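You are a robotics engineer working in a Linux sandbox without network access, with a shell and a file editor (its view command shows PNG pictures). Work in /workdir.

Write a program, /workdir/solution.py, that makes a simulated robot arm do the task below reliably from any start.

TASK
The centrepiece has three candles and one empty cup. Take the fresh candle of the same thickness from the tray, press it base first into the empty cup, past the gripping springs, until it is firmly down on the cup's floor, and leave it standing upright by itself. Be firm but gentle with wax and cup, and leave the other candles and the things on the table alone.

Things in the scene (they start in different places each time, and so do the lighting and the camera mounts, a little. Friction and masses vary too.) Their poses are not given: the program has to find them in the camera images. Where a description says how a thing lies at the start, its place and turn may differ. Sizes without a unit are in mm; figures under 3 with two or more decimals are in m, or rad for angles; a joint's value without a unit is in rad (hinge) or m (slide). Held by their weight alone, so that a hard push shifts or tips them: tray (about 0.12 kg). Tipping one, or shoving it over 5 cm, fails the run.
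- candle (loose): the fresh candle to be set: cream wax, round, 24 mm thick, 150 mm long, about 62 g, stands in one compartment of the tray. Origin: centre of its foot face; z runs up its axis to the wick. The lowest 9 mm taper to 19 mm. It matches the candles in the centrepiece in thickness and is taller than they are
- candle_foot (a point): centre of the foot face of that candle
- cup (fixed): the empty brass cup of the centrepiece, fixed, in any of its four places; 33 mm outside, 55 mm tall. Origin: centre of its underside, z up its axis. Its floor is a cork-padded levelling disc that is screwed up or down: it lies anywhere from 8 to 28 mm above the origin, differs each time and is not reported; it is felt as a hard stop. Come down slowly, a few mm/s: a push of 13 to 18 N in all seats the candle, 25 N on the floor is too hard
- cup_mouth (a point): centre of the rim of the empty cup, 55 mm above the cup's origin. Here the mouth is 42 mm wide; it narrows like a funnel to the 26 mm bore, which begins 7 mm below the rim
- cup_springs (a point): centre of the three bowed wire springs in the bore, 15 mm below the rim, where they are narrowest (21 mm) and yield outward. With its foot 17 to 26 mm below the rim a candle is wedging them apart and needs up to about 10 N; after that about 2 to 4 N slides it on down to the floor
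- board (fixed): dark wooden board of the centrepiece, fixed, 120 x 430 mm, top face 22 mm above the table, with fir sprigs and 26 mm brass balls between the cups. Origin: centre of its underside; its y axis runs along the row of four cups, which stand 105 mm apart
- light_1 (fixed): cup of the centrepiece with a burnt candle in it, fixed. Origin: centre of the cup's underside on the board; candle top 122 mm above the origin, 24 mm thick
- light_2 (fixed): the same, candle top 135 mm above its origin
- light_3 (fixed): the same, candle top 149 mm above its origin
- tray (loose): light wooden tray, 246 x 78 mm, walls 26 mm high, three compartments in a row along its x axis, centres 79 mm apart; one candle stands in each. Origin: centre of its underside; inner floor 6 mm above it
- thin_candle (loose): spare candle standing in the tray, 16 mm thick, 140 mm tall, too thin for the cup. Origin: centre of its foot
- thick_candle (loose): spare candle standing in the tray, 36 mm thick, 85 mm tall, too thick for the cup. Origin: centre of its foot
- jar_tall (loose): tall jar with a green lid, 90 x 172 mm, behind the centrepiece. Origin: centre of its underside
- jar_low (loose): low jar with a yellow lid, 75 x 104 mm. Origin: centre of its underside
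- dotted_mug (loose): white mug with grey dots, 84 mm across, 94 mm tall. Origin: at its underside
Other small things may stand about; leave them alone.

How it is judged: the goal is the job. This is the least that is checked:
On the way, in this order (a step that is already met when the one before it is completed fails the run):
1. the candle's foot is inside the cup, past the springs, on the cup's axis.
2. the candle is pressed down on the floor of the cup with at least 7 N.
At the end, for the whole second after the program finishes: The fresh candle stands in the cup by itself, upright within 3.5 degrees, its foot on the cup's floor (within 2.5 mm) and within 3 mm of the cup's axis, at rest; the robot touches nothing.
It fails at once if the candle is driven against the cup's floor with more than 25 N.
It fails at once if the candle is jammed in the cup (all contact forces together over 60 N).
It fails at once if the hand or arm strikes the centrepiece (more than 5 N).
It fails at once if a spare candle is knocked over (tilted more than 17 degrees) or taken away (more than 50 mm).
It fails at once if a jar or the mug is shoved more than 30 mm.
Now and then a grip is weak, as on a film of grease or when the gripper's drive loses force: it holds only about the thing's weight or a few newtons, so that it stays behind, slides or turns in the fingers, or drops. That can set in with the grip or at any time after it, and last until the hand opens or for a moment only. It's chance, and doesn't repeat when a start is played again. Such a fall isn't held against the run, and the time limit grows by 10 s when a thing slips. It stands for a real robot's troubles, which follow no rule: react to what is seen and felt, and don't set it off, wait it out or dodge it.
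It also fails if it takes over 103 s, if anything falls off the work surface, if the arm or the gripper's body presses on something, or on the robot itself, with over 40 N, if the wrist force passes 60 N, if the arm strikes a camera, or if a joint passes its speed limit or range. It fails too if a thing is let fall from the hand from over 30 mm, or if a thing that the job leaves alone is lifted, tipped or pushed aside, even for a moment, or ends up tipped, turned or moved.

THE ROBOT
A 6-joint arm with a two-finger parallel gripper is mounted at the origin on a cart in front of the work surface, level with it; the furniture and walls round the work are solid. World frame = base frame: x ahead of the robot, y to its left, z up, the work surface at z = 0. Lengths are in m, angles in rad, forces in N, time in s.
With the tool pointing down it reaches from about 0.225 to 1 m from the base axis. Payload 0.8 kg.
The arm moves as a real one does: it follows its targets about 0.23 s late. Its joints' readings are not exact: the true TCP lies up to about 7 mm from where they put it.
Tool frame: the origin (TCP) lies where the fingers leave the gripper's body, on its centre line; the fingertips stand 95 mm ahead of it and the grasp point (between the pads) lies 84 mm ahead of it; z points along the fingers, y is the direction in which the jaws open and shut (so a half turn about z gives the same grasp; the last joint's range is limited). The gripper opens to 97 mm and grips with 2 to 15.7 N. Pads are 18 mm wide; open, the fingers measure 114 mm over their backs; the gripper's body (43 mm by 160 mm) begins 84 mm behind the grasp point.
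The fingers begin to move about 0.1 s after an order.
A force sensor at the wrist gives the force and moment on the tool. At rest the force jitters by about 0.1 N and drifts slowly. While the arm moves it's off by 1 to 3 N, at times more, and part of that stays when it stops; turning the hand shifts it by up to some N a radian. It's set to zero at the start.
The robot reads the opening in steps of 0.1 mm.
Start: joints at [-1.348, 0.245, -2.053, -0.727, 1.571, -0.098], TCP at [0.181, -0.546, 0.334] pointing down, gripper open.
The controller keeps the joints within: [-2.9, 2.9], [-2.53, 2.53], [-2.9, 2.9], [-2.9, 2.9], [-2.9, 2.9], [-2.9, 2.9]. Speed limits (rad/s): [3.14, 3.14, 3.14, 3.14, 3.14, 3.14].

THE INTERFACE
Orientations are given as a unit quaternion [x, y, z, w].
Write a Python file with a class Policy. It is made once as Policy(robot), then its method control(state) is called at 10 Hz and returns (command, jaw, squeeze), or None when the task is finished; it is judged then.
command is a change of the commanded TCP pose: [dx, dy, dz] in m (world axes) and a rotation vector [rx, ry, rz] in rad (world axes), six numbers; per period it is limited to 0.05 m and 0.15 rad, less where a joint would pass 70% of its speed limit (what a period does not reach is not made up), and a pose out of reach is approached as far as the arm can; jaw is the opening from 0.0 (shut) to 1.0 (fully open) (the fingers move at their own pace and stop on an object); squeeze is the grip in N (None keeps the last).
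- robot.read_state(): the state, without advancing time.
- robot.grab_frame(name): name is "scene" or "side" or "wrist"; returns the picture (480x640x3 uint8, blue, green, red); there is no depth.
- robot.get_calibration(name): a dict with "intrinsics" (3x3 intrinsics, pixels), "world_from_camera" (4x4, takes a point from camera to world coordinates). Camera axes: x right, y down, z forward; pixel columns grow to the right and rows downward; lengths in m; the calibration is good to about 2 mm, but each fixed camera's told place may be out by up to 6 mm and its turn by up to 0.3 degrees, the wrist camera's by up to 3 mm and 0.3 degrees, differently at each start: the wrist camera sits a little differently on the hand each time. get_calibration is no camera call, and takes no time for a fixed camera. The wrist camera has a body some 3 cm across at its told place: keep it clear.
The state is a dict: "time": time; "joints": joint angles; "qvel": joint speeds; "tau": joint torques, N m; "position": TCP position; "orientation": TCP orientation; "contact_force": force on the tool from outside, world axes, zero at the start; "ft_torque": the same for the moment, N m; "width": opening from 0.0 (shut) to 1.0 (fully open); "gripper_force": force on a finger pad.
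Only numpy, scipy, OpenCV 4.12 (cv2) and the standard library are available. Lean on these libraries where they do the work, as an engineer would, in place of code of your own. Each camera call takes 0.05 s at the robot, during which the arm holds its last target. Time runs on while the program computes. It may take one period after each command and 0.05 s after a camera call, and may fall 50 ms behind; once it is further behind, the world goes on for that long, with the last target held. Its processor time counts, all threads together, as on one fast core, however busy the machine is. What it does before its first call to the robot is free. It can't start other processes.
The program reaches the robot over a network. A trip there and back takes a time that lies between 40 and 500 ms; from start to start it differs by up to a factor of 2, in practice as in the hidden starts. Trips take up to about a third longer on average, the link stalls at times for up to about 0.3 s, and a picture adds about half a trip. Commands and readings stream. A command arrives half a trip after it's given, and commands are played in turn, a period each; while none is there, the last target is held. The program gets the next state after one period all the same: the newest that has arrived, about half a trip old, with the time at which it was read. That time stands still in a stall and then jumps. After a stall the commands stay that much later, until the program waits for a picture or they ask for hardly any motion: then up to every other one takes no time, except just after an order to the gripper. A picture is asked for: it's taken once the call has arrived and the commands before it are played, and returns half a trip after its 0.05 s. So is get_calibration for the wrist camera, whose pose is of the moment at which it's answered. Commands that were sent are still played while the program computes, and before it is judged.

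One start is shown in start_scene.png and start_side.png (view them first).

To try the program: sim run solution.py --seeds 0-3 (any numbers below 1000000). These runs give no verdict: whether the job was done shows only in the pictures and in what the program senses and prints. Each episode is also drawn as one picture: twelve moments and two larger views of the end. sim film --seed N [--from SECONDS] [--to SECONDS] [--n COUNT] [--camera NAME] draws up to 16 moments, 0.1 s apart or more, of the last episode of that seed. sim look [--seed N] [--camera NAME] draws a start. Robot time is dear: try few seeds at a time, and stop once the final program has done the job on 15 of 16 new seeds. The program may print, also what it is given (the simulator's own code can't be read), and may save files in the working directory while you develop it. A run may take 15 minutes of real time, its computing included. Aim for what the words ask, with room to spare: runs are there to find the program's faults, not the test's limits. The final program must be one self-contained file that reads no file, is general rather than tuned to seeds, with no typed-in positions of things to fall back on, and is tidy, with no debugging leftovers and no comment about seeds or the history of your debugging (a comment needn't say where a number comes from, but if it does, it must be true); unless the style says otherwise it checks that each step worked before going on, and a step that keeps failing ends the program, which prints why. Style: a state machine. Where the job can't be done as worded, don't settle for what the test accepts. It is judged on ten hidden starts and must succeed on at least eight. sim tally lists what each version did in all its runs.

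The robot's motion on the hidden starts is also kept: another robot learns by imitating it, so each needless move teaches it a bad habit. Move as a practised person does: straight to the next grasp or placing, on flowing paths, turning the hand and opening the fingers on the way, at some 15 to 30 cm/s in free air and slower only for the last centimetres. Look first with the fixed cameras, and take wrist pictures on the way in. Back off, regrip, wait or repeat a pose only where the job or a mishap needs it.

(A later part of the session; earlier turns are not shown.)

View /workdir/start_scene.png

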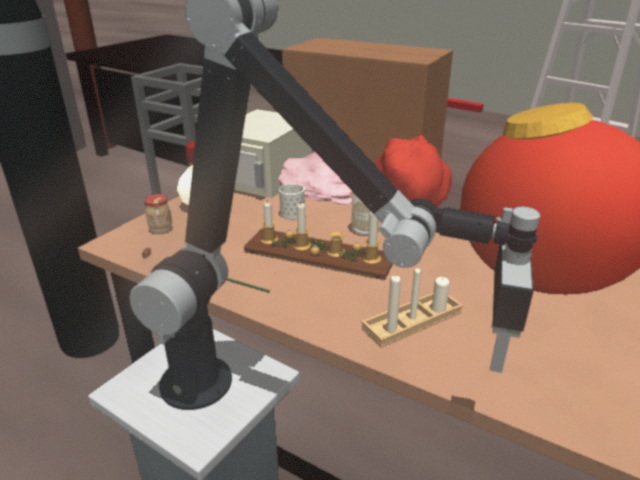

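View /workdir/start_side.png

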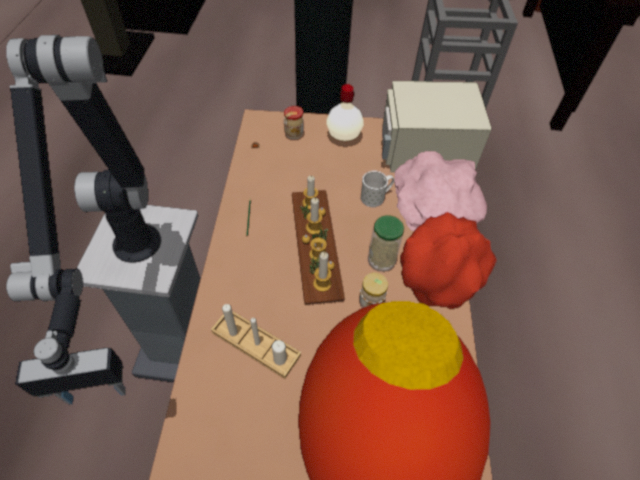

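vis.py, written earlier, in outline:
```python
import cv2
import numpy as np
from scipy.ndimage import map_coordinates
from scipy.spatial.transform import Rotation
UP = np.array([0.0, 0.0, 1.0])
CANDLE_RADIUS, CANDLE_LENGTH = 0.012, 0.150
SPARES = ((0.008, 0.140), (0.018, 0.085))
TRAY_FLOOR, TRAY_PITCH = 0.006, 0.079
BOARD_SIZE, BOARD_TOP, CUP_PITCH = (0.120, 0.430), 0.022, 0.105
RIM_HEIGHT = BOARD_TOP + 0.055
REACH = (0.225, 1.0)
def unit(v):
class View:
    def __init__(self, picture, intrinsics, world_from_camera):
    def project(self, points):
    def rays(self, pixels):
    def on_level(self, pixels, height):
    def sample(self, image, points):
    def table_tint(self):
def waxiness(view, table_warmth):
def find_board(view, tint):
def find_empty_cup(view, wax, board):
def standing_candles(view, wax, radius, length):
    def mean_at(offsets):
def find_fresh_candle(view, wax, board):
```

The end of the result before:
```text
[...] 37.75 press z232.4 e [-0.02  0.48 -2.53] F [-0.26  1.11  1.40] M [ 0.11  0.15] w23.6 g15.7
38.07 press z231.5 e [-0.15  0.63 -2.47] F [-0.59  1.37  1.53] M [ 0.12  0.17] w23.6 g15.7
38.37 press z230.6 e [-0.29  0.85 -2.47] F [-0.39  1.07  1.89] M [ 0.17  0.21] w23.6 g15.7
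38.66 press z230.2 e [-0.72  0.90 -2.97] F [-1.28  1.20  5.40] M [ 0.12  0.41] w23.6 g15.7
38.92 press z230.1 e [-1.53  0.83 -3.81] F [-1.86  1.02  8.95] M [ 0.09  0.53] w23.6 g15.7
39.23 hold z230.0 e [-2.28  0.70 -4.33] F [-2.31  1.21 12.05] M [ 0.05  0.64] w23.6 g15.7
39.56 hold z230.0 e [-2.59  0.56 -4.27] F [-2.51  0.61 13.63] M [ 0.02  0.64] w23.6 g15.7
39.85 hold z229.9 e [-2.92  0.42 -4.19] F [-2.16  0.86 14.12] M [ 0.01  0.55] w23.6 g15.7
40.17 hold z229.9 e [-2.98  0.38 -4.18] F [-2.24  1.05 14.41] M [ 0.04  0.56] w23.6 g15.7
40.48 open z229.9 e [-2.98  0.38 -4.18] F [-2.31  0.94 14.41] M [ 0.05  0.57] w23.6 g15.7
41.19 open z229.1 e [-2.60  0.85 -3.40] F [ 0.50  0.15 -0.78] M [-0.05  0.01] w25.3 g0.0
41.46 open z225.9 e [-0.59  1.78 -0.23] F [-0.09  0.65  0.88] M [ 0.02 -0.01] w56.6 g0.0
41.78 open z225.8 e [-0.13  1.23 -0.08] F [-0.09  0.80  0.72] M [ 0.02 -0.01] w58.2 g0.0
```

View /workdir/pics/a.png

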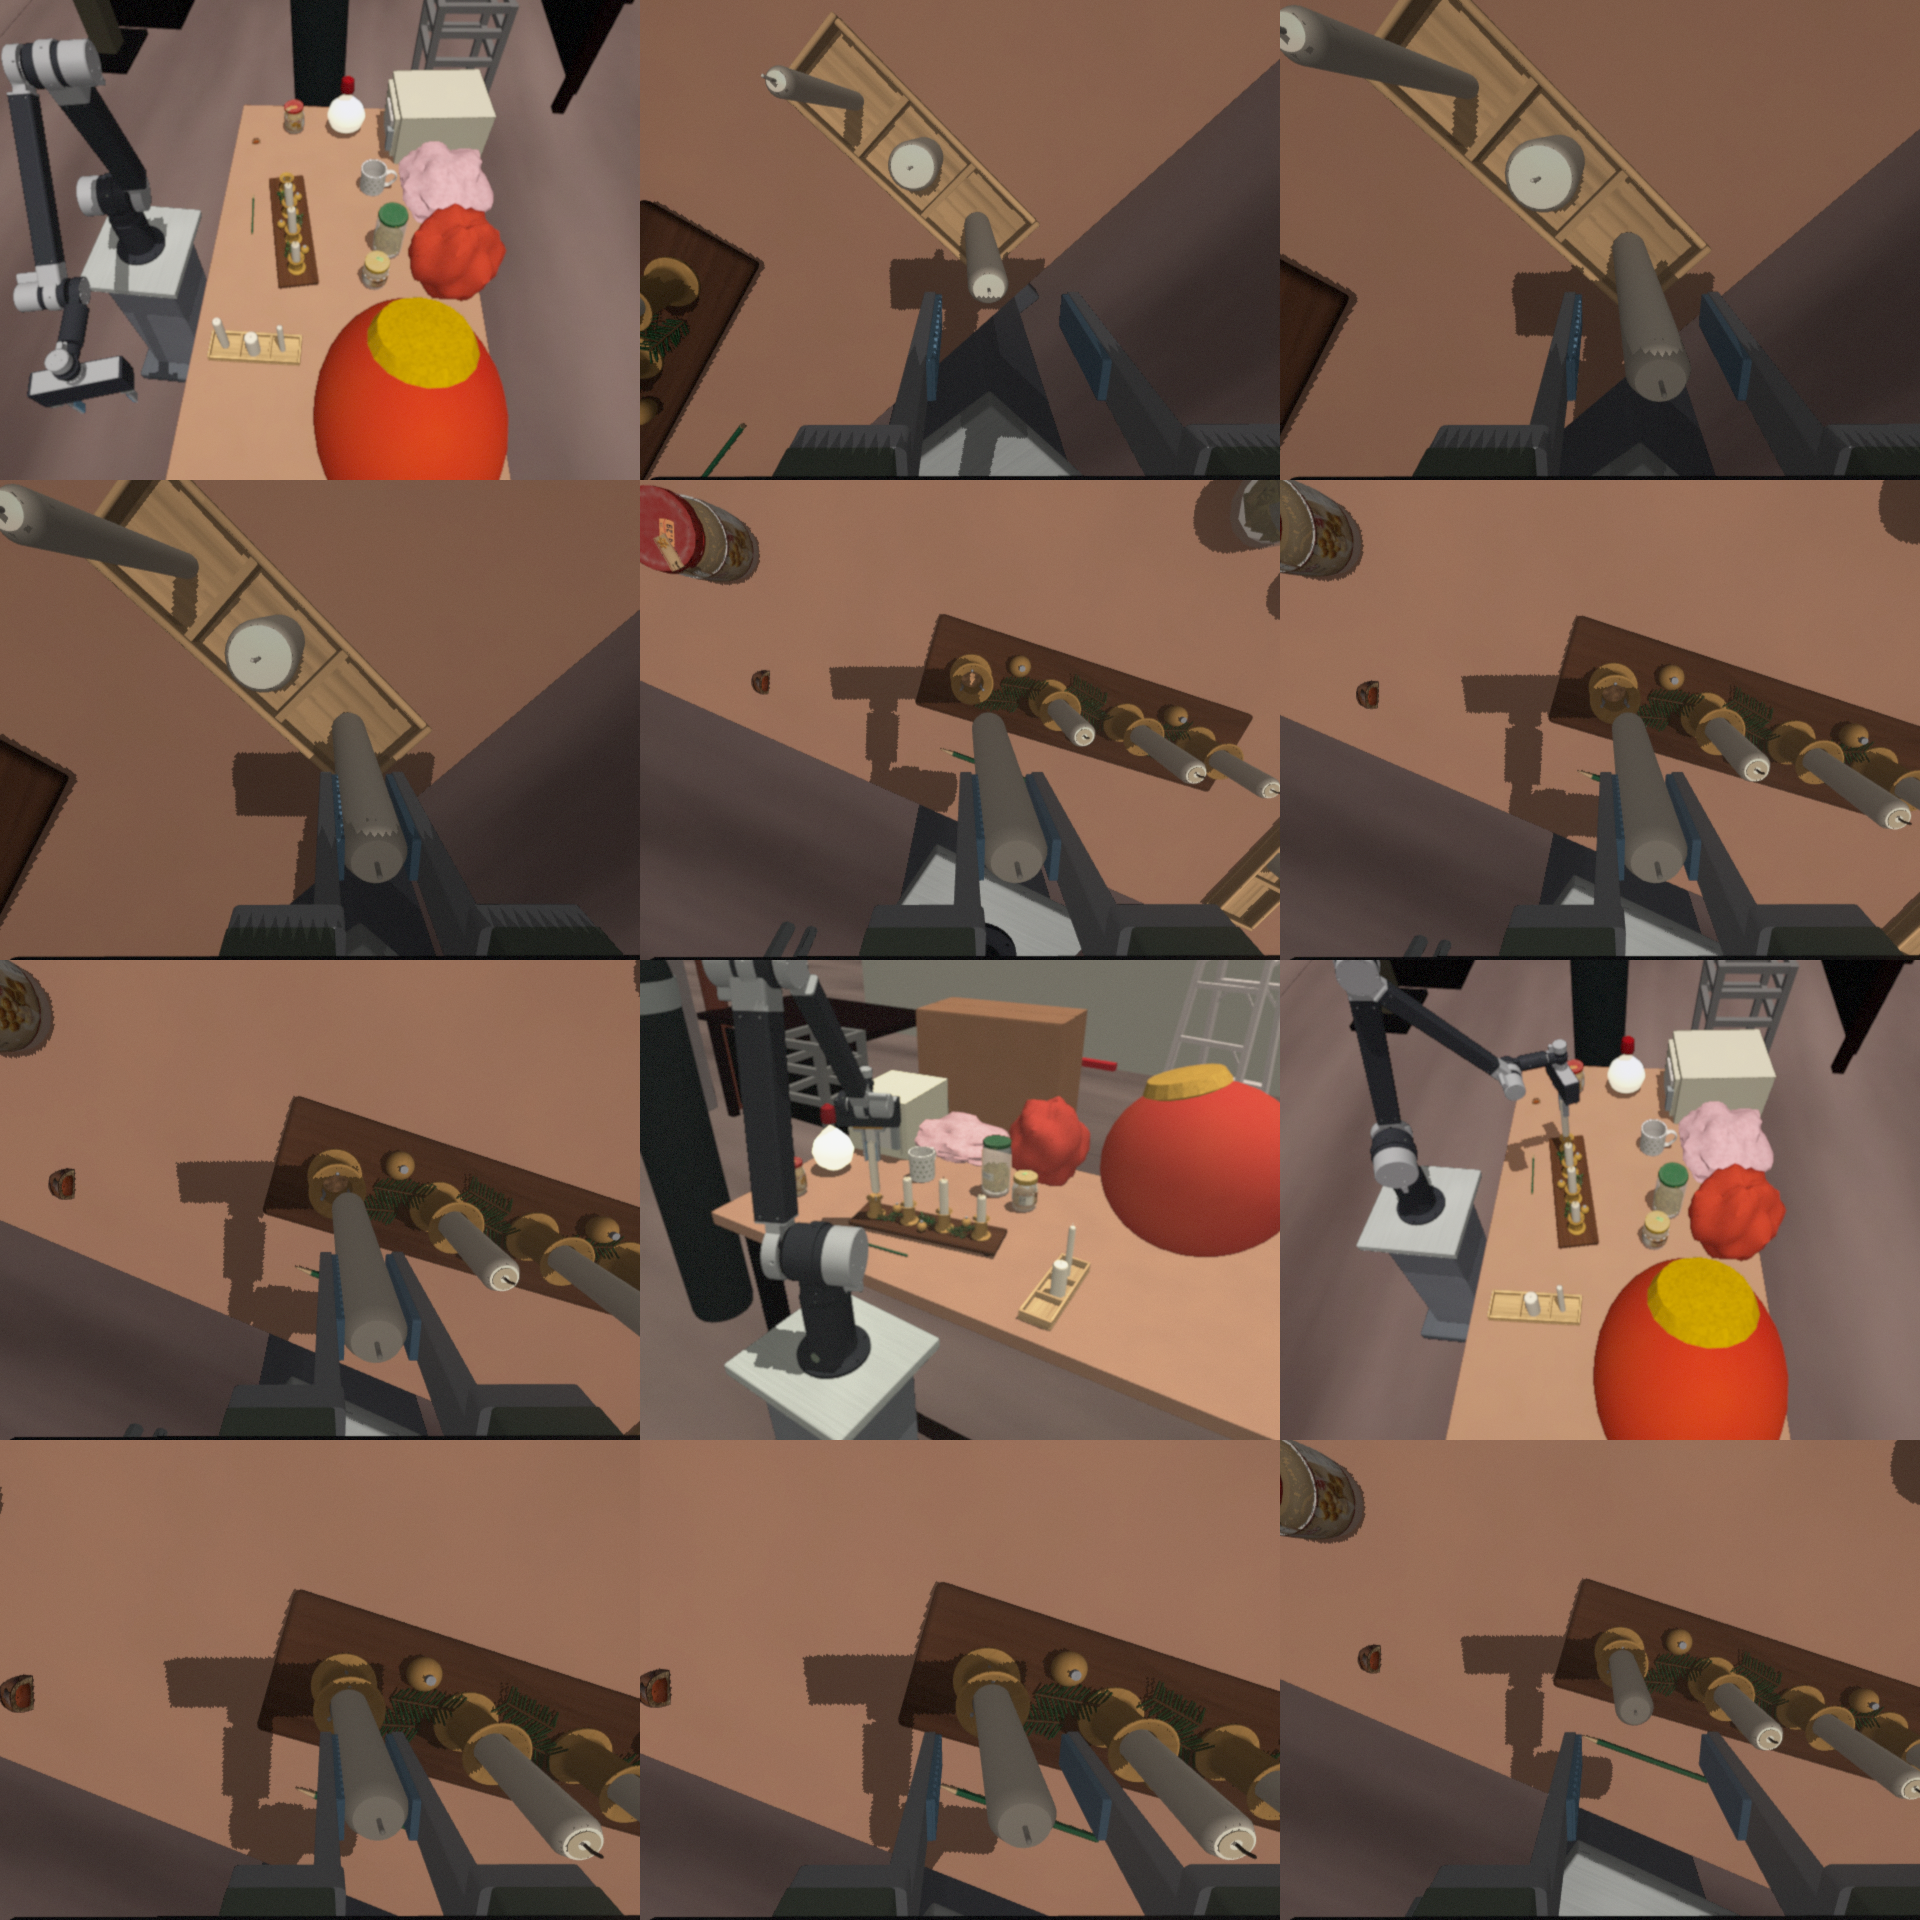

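```bash
cd /workdir; cat > t2.py <<'E'
import pickle
from vis import *
out=[]
for f,k,box in [('e1',5,(290,170,420,420)),('e0',6,(290,170,420,420)),('e0',9,(290,170,420,420)),('e1',1,(290,130,420,380))]:
    log,pics=pickle.load(open(f'data/{f}.pkl','rb'));im=pics[k][1]
    out.append(cv2.resize(cv2.convertScaleAbs(im[box[1]:box[3],box[0]:box[2]],alpha=1.7),None,fx=3.8,fy=3.8,interpolation=cv2.INTER_CUBIC))
cv2.imwrite('pics/a.png',np.hstack(out))
out=[]
for f,k in [('e1',5),('e0',5),('e0',1),('e1',1)]:
    log,pics=pickle.load(open(f'data/{f}.pkl','rb'));v=View(pics[k][1],**pics[k][2])
    out.append(np.vstack([cv2.applyColorMap(np.uint8(np.clip(x[100:440,150:600]*s,0,255)),cv2.COLORMAP_JET) for x,s in((v.warmth,300),(v.redness,500),(v.warmth-v.redness,500))]))
    print(v.table_tint(),np.median(v.warmth),np.median(v.redness),v.warmth[250,348],v.redness[250,348])
cv2.imwrite('pics/b.png',np.hstack(out))
E
python3 t2.py
```

View /workdir/pics/a.png

View /workdir/pics/b.png

```text
[0.4146963357925415, 0.26850277185440063] 0.413057 0.26729834 0.19017828 0.08275002
[0.37044447660446167, 0.2357291579246521] 0.37055558 0.23875779 0.5179634 0.32110125
[0.3767664432525635, 0.24123626947402954] 0.37558022 0.24079266 0.09561241 0.030130029
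[0.42373770475387573, 0.274494469165802] 0.4165688 0.26733908 0.17755991 0.07750434
```

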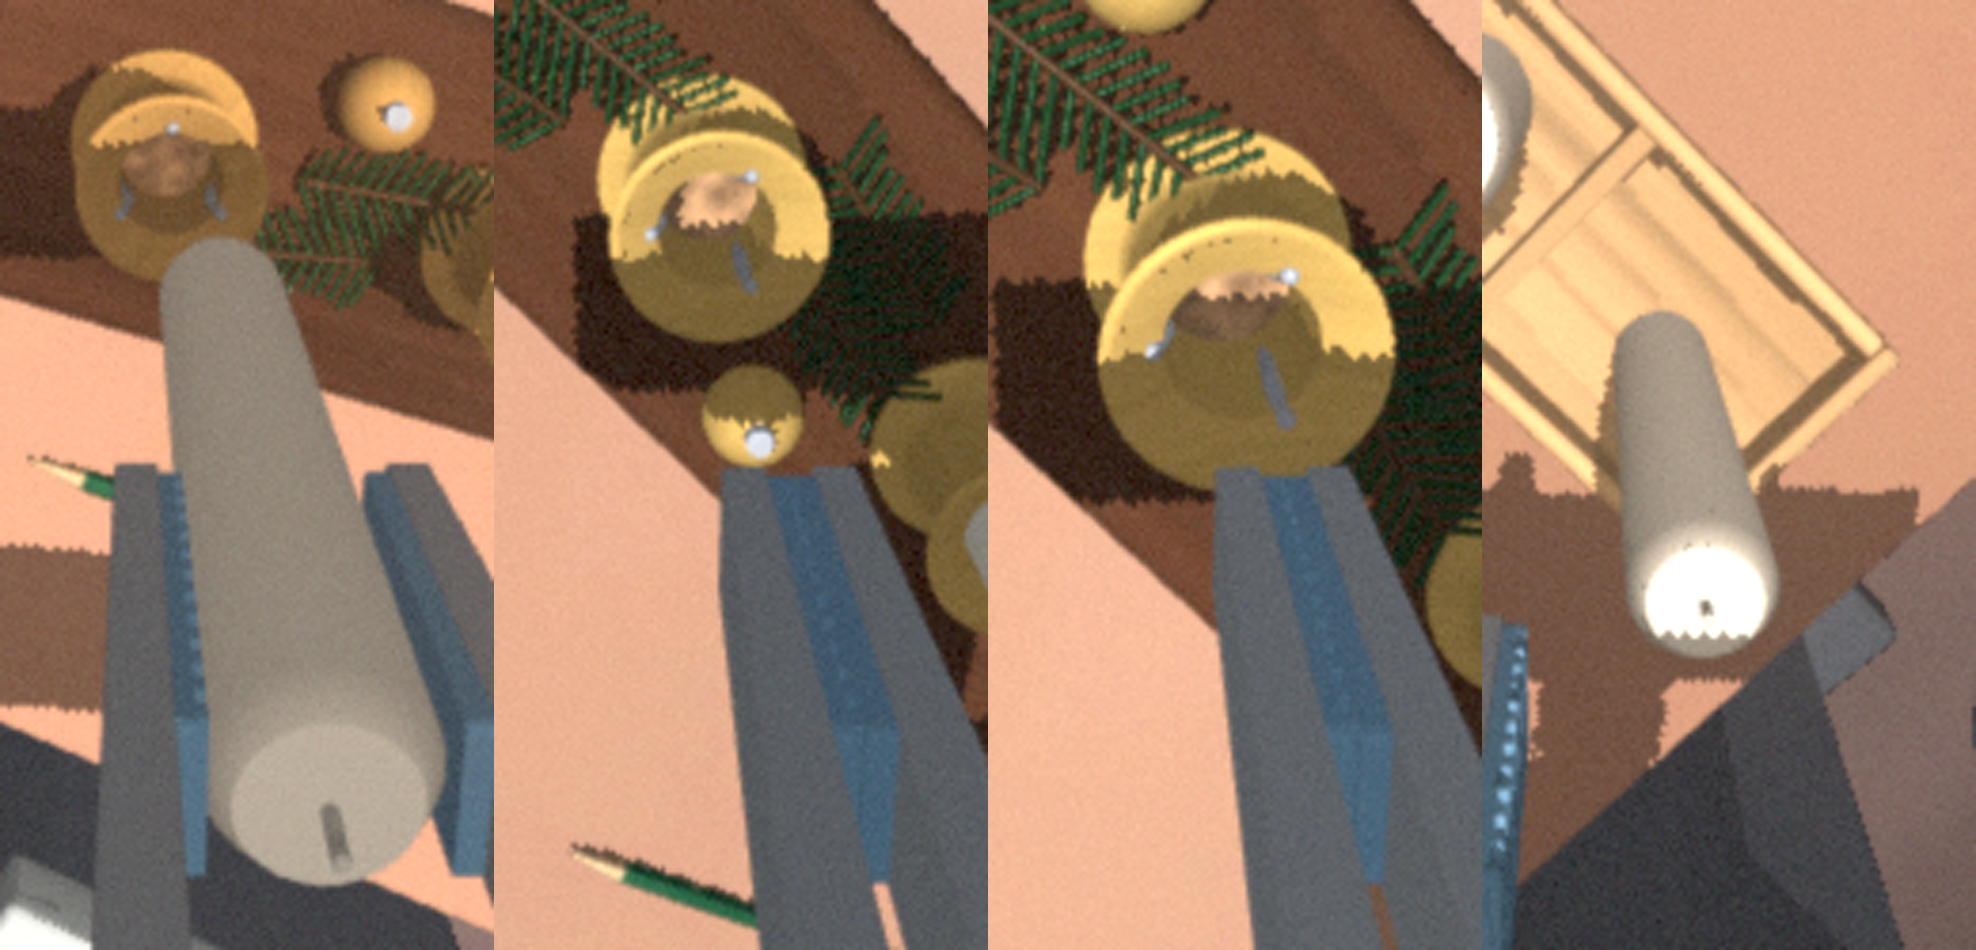

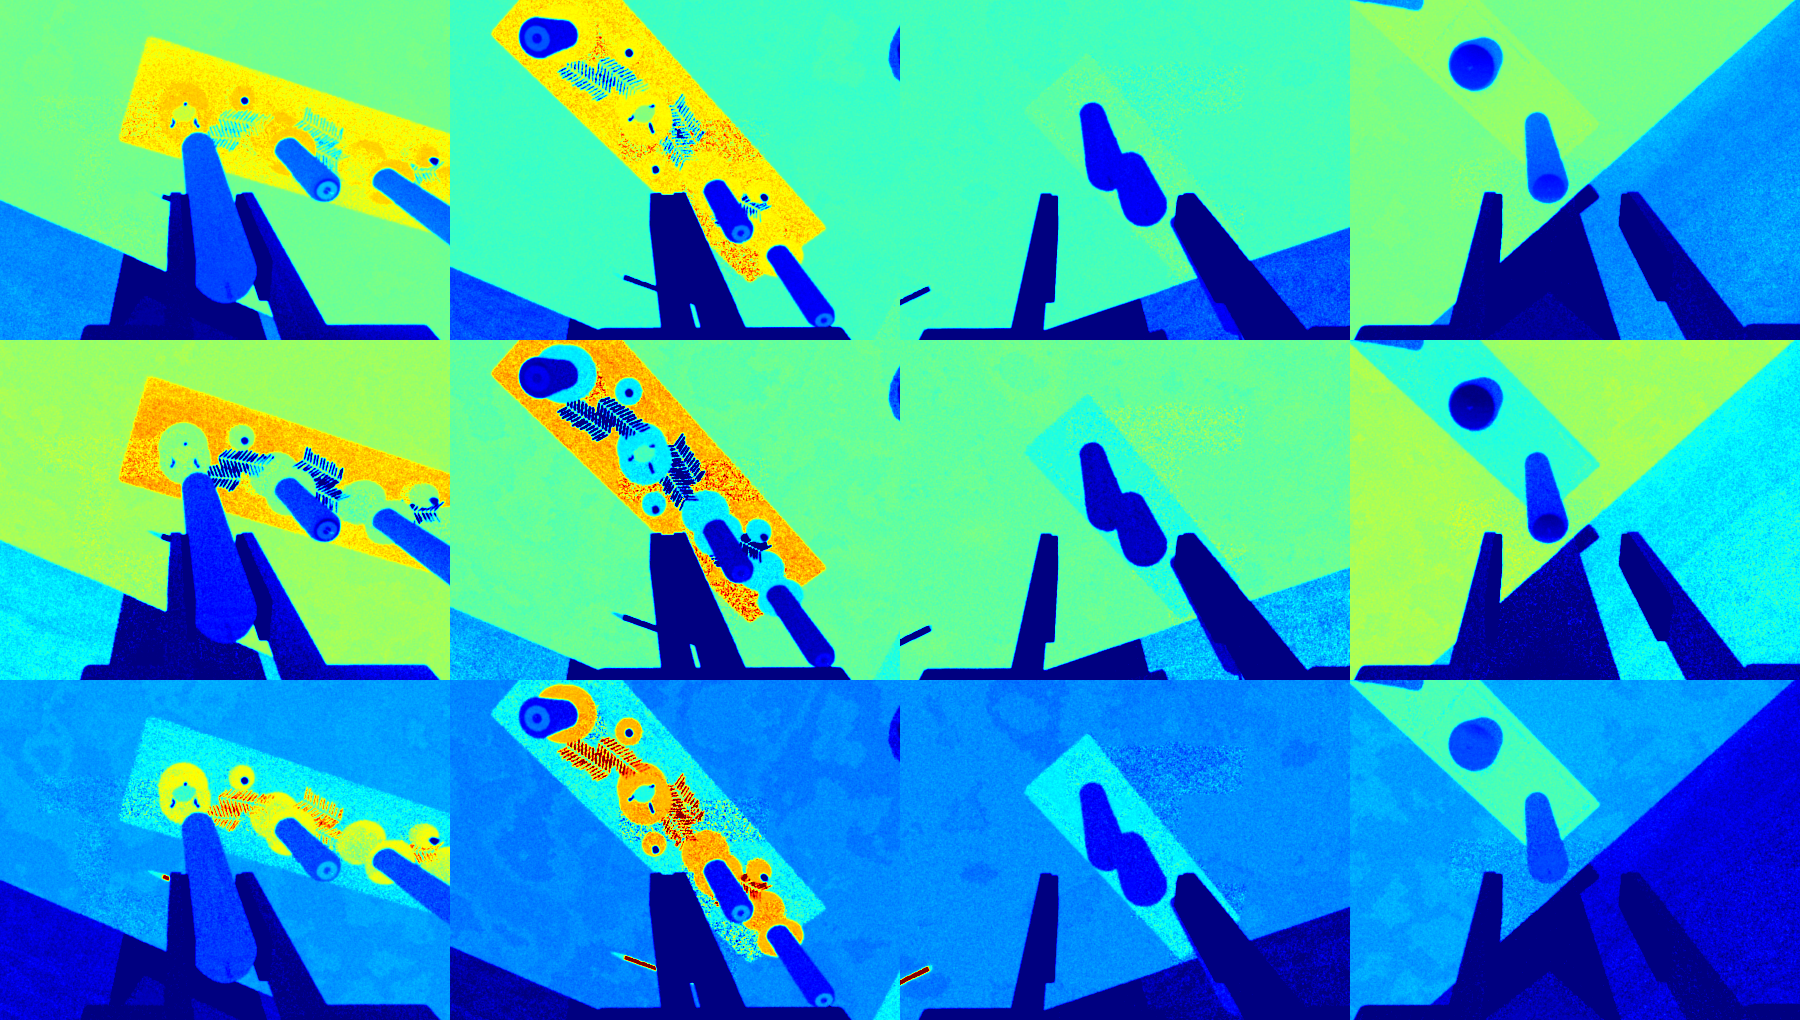

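```bash
cd /workdir; cat > fit.py <<'E'
from dataclasses import dataclass
import cv2, numpy as np
from scipy.ndimage import map_coordinates
from scipy.optimize import least_squares
from scipy.spatial.transform import Rotation
cv2.setNumThreads(1)
UP = np.array([0.0, 0.0, 1.0])
def unit(v):
    return v / np.linalg.norm(v, axis=-1, keepdims=True)

def pick(image, pixels):
    """The image's values at fractional pixel positions."""
    grid = pixels.reshape(-1, pixels.shape[-2], 2).astype(np.float32)
    values = cv2.remap(image, grid, None, cv2.INTER_LINEAR, borderMode=cv2.BORDER_REPLICATE)
    return values.reshape(pixels.shape[:-1] + image.shape[2:])

class View:
    def __init__(self, picture, intrinsics, world_from_camera):
        self.intrinsics = np.asarray(intrinsics)
        self.axes, self.eye = world_from_camera[:3, :3], world_from_camera[:3, 3]
        self.colour = cv2.GaussianBlur(picture.astype(np.float32), (0, 0), 0.6) + 1.0
        self.hue = np.log(self.colour[..., :2] / self.colour[..., 2:])
        some = self.hue[::8, ::8].reshape(-1, 2)
        self.hue -= np.median(some[(some[:, 0] < -0.3) & (some[:,0]>-0.75)], axis=0)
    def project(self, points):
        seen = (points - self.eye) @ (self.axes @ self.intrinsics.T)
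        return seen[..., :2] / seen[..., 2:]

@dataclass(frozen=True)
class Shape:
    rings: tuple
    hue: tuple
    solid: bool
@dataclass
class Pose:
    origin: np.ndarray
    axis: np.ndarray
    support: float = 0.0

CANDLE=Shape(((0.0095,0),(0.012,0.009),(0.012,0.144),(0.0095,0.150)),(0.35,0.235),True)
CUP=Shape(((0.0245,0),(0.0245,-0.002),(0.027,-0.052),(0.027,-0.055)),(-0.55,0.04),False)

def outline(view, shape, pose, count=100):
    """Points on the shape's outline as the view would see it, and their outward normals in the picture."""
    across = unit(np.cross(pose.axis, pose.origin - view.eye))
    angles = np.linspace(0, 2 * np.pi, 48, endpoint=False)[:, None]
    circle = np.cos(angles) * across + np.sin(angles) * np.cross(pose.axis, across)
    points = np.concatenate([pose.origin + h * pose.axis + r * circle for r, h in shape.rings])
    pixels = view.project(points)
    hull = cv2.convexHull(pixels.astype(np.float32), returnPoints=False)[:, 0]
    hull = np.append(hull, hull[0])
    sides = np.diff(pixels[hull], axis=0)
    run = np.append(0, np.cumsum(np.linalg.norm(sides, axis=1)))
    place = np.interp(np.linspace(0, run[-1], count, endpoint=False), run, np.arange(len(hull)))
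    side = place.astype(int)
    spans = np.diff(points[hull], axis=0)[side]
    keep = shape.solid | (np.linalg.norm(spans, axis=1) < 0.02)
    points = points[hull[side]] + (place - side)[:, None] * spans
    return points[keep], (unit(sides[side])[:, ::-1] * [1, -1])[keep]

def best_shift(view, shape, pose, shifts):
    points, normals = outline(view, shape, pose, 60)
    pixels = view.project(points + shifts[:, None])
    inside, outside = (pick(view.hue, pixels + step * normals) for step in (-3, 3))
    unlike = np.linalg.norm((inside - shape.hue) * [1, 2], axis=-1)
    contrast = np.linalg.norm((inside - outside) * [1, 2], axis=-1)
    scores = (np.clip(1.6 - unlike / 0.25, 0, 1) * np.clip(contrast / 0.25, 0.3, 1)).mean(axis=1)
    return Pose(pose.origin + shifts[scores.argmax()], pose.axis, scores.max())

def find_edges(view, pixels, normals, reach):
    steps = np.arange(-reach - 1.5, reach + 1.6, 0.5)
    hues = pick(view.hue, pixels[:, None] + steps[:, None] * normals[:, None]) * [1, 2]
    unlike = np.linalg.norm(hues - np.median(hues[:, 0], axis=0), axis=-1)
    rise = np.minimum(unlike[:, 6:], 0.5) - 2 * unlike[:, :-6]
    rough = pixels + steps[3:-3][rise.argmax(axis=1)][:, None] * normals
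    fine = np.linspace(-2.5, 2.5, 11)
    for _ in range(2):
        colours = pick(view.colour, rough[:, None] + fine[:, None] * normals[:, None])
        jump = colours[:, :1] - colours[:, -1:]
        share = ((colours - colours[:, -1:]) * jump).sum(axis=-1) / ((jump ** 2).sum(axis=-1) + 1e-6)
        rough = rough + ((np.clip(share, 0, 1).mean(axis=1) - 0.5) * 5.5)[:, None] * normals
    return rough, rise.max(axis=1) > 0.06

def fit_outline(view, shape, pose, height, height_doubt, tilt_doubt):
    expected_axis = pose.axis
    for reach in (7, 4, 2):
        points, normals = outline(view, shape, pose)
        edges, seen = find_edges(view, view.project(points), normals, reach)
        def misfit(change):
            shift, turn = change[:3] * 0.001, change[3:] * 0.01
            moved = points + shift + np.cross(turn, points - pose.origin)
            gaps = ((view.project(moved) - edges) * normals).sum(axis=1) * seen
            leaning = (pose.axis + np.cross(turn, pose.axis) - expected_axis) / tilt_doubt
            return np.r_[np.arctan(gaps / (0.15 * reach + .3))*.7, leaning, (pose.origin[2] + shift[2] - height) / height_doubt, change[3:] @ pose.axis]
        result = least_squares(misfit, np.zeros(6), max_nfev=12, xtol=1e-2, ftol=1e-3)
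        agree = seen & (np.abs(result.fun[:len(seen)]) < 0.7)
        pose = Pose(pose.origin + result.x[:3] * 0.001, unit(pose.axis + np.cross(result.x[3:] * 0.01, pose.axis)), agree.mean())
    pose.cost=result.cost;pose.edges=edges[seen]
    return pose
def grid(*spans,step=0.002):
    return np.stack(np.meshgrid(*(np.arange(-s,s+1e-6,step) for s in spans)),-1).reshape(-1,3)
E
cat > t3.py <<'E'
import pickle,time
from fit import *
np.set_printoptions(precision=1,suppress=True,linewidth=200)
L={f:pickle.load(open(f'data/{f}.pkl','rb'))[1] for f in('e0','e1')}
cases=[('e0',1,'c',[.4696,-.1644,.006]),('e0',2,'c',[.4696,-.1644,.006]),('e1',1,'c',[.3373,-.3086,.006]),('e1',2,'c',[.3373,-.3086,.006]),('e1',4,'h',0),('e1',5,'h',0),('e1',6,'h',0)]+[('e0',k,'u',[.519,.334,.077]) for k in (4,5,6,9,11)]+[('e1',k,'u',[.429,.258,.077]) for k in (4,5,6)]
def go(c,CANDLE,CUP,hd=.02):
    f,k,kind,o=c;n,im,cal,st=L[f][k];v=View(im,**cal)
    sh=CUP if kind=='u' else CANDLE
    o=st['position']-.195*UP if kind=='h' else np.array(o)
    p=best_shift(v,sh,Pose(o,UP),grid(.03,.03,0));s=p.support
    p=fit_outline(v,sh,p,o[2],hd,.005 if kind=='u' else .03);return v,p,o,s,im,sh
out=[]
for c in cases:
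    t=time.time();v,p,o,s,im,sh=go(c,CANDLE,CUP)
    print(c[:3],(p.origin-o)*1e3,np.degrees(p.axis[:2]),'%.2f %.2f %.1f t%.3f'%(s,p.support,p.cost,time.time()-t))
    px=v.project(outline(v,sh,p)[0]);lo=px.min(0)-12;k=380/(np.ptp(px,axis=0).max()+24)
    z=cv2.warpAffine(cv2.convertScaleAbs(im,alpha=1.5),np.c_[np.eye(2)*k,-lo*k],(380,380))
    for q in px: cv2.circle(z,tuple(np.int32((q-lo)*k+.5)),1,(0,255,0),-1)
    for q in p.edges: cv2.circle(z,tuple(np.int32((q-lo)*k+.5)),1,(0,0,255),-1)
    out.append(z)
cv2.imwrite('pics/a.png',np.vstack([np.hstack(out[i:i+5]) for i in (0,5,10)]))
for r in(.009,.0095,.01):
  for h in(.141,.144,.146):
    C=Shape(((0.0095,0),(0.012,0.009),(0.012,h),(r,0.150)),CANDLE.hue,True)
    R=[go(c,C,CUP) for c in cases[:7]];print(r,h,'%.1f'%sum(x[1].cost for x in R),np.array([x[1].origin[2]-x[2][2] for x in R])*1e3)
for r in(.0235,.024,.0245,.025):
  for b in(.025,.026,.027):
    C=Shape(((r,0),(r,-.002),(b,-.052),(b,-.055)),CUP.hue,False)
    R=[go(c,CANDLE,C) for c in cases[7:]];print(r,b,'%.1f'%sum(x[1].cost for x in R),np.array([x[1].origin[2]-x[2][2] for x in R])*1e3)
E
python3 t3.py
```

View /workdir/pics/a.png

```text
('e0', 1, 'c') [ 4.9 -1.7  3.1] [-0.6 -0.1] 0.89 0.80 3.7 t0.026
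('e0', 2, 'c') [ 3.6 -2.2  1.7] [-0.4 -0.1] 0.91 0.76 7.4 t0.019
('e1', 1, 'c') [-0.7  6.4 -5.8] [-1.   0.7] 1.00 0.93 8.5 t0.018
('e1', 2, 'c') [ 0.4  5.5 -0.5] [-0.7  0.5] 0.96 0.91 7.9 t0.016
('e1', 4, 'h') [-1.4 -0.2 -0.5] [-0.7 -0.1] 0.89 0.80 8.9 t0.019
('e1', 5, 'h') [-1.2 -0.1  0.2] [-0.6  0.1] 0.91 0.78 9.0 t0.019
('e1', 6, 'h') [-1.3 -0.3 -0.2] [-0.6  0. ] 0.93 0.78 10.2 t0.024
('e0', 4, 'u') [ 4.2 -1.2 -7.7] [-0.1  0. ] 0.50 0.83 4.9 t0.017
('e0', 5, 'u') [ 4.2 -2.2 -6.2] [-0.1 -0. ] 0.51 0.87 4.1 t0.017
('e0', 6, 'u') [ 4.2 -2.5 -5.4] [-0.  -0.1] 0.48 0.92 5.8 t0.016
('e0', 9, 'u') [ 4.3 -3.  -3.5] [ 0.  -0.1] 0.41 0.77 6.5 t0.017
('e0', 11, 'u') [ 4.5 -2.1 -5.1] [-0. -0.] 0.49 0.87 4.7 t0.017
('e1', 4, 'u') [-2.8  6.  -9.5] [ 0.1 -0.1] 0.58 1.00 2.4 t0.017
('e1', 5, 'u') [-3.2  5.3 -9.1] [ 0.1 -0. ] 0.47 0.84 2.1 t0.017
('e1', 6, 'u') [-3.1  5.2 -7.4] [ 0.1 -0. ] 0.46 0.75 2.2 t0.016
0.009 0.141 62.7 [ 4.   2.5 -3.2  0.2  0.9  1.  -5.5]
0.009 0.144 47.0 [ 3.1  2.6 -5.1 -0.   0.5  1.2  0.7]
0.009 0.146 69.9 [ 1.5  1.4 -7.4 -0.7 -4.  -2.2 -0.6]
0.0095 0.141 64.1 [ 4.1  1.8 -3.1 -0.6  0.1  0.4 -5.6]
0.0095 0.144 55.5 [ 3.1  1.7 -5.8 -0.5 -0.5  0.2 -0.2]
0.0095 0.146 60.2 [ 1.5  1.4 -7.4 -0.9 -1.  -0.7 -0.3]
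0.01 0.141 63.1 [ 2.3  1.1 -3.9 -1.1 -1.3 -0.2 -0.2]
0.01 0.144 59.2 [ 2.4  1.1 -6.1 -1.3 -1.8 -0.1 -0.2]
0.01 0.146 52.2 [ 1.6  1.1 -7.3 -1.6 -1.2 -0.8 -0.5]
0.0235 0.025 48.7 [12.4 10.7  9.4  6.4 11.  11.   7.2  5.7]
0.0235 0.026 31.9 [6.5 5.6 4.8 4.  6.2 4.9 2.9 2.6]
0.0235 0.027 42.1 [-0.8 -0.3 -0.   0.8  0.7 -2.1 -3.4 -2.7]
0.024 0.025 65.9 [7.5 7.2 6.6 4.8 1.9 6.4 2.8 2.1]
0.024 0.026 39.9 [ 2.2  2.1  2.2  1.4  3.   0.8 -0.9 -0.4]
0.024 0.027 33.6 [-4.3 -2.9 -2.5 -1.2 -2.1 -5.9 -5.6 -4.9]
0.0245 0.025 79.6 [ 3.8 -6.3  4.5  3.   6.2  2.6 -1.1 -1.2]
0.0245 0.026 52.5 [-1.5 -0.6 -0.8 -0.5 -0.2 -3.  -4.3 -4.5]
0.0245 0.027 32.6 [-7.7 -6.2 -5.4 -3.5 -5.1 -9.5 -9.1 -7.4]
0.025 0.025 93.6 [ 0.5  3.1  2.6  1.2  3.5 -0.5 -4.7 -4.1]
0.025 0.026 68.7 [-5.8 -3.5 -2.6 -1.9 -2.3 -7.3 -8.5 -7.8]
0.025 0.027 42.4 [-11.8  -9.3  -7.9  -5.7  -7.9 -13.4 -12.5 -10.6]
```

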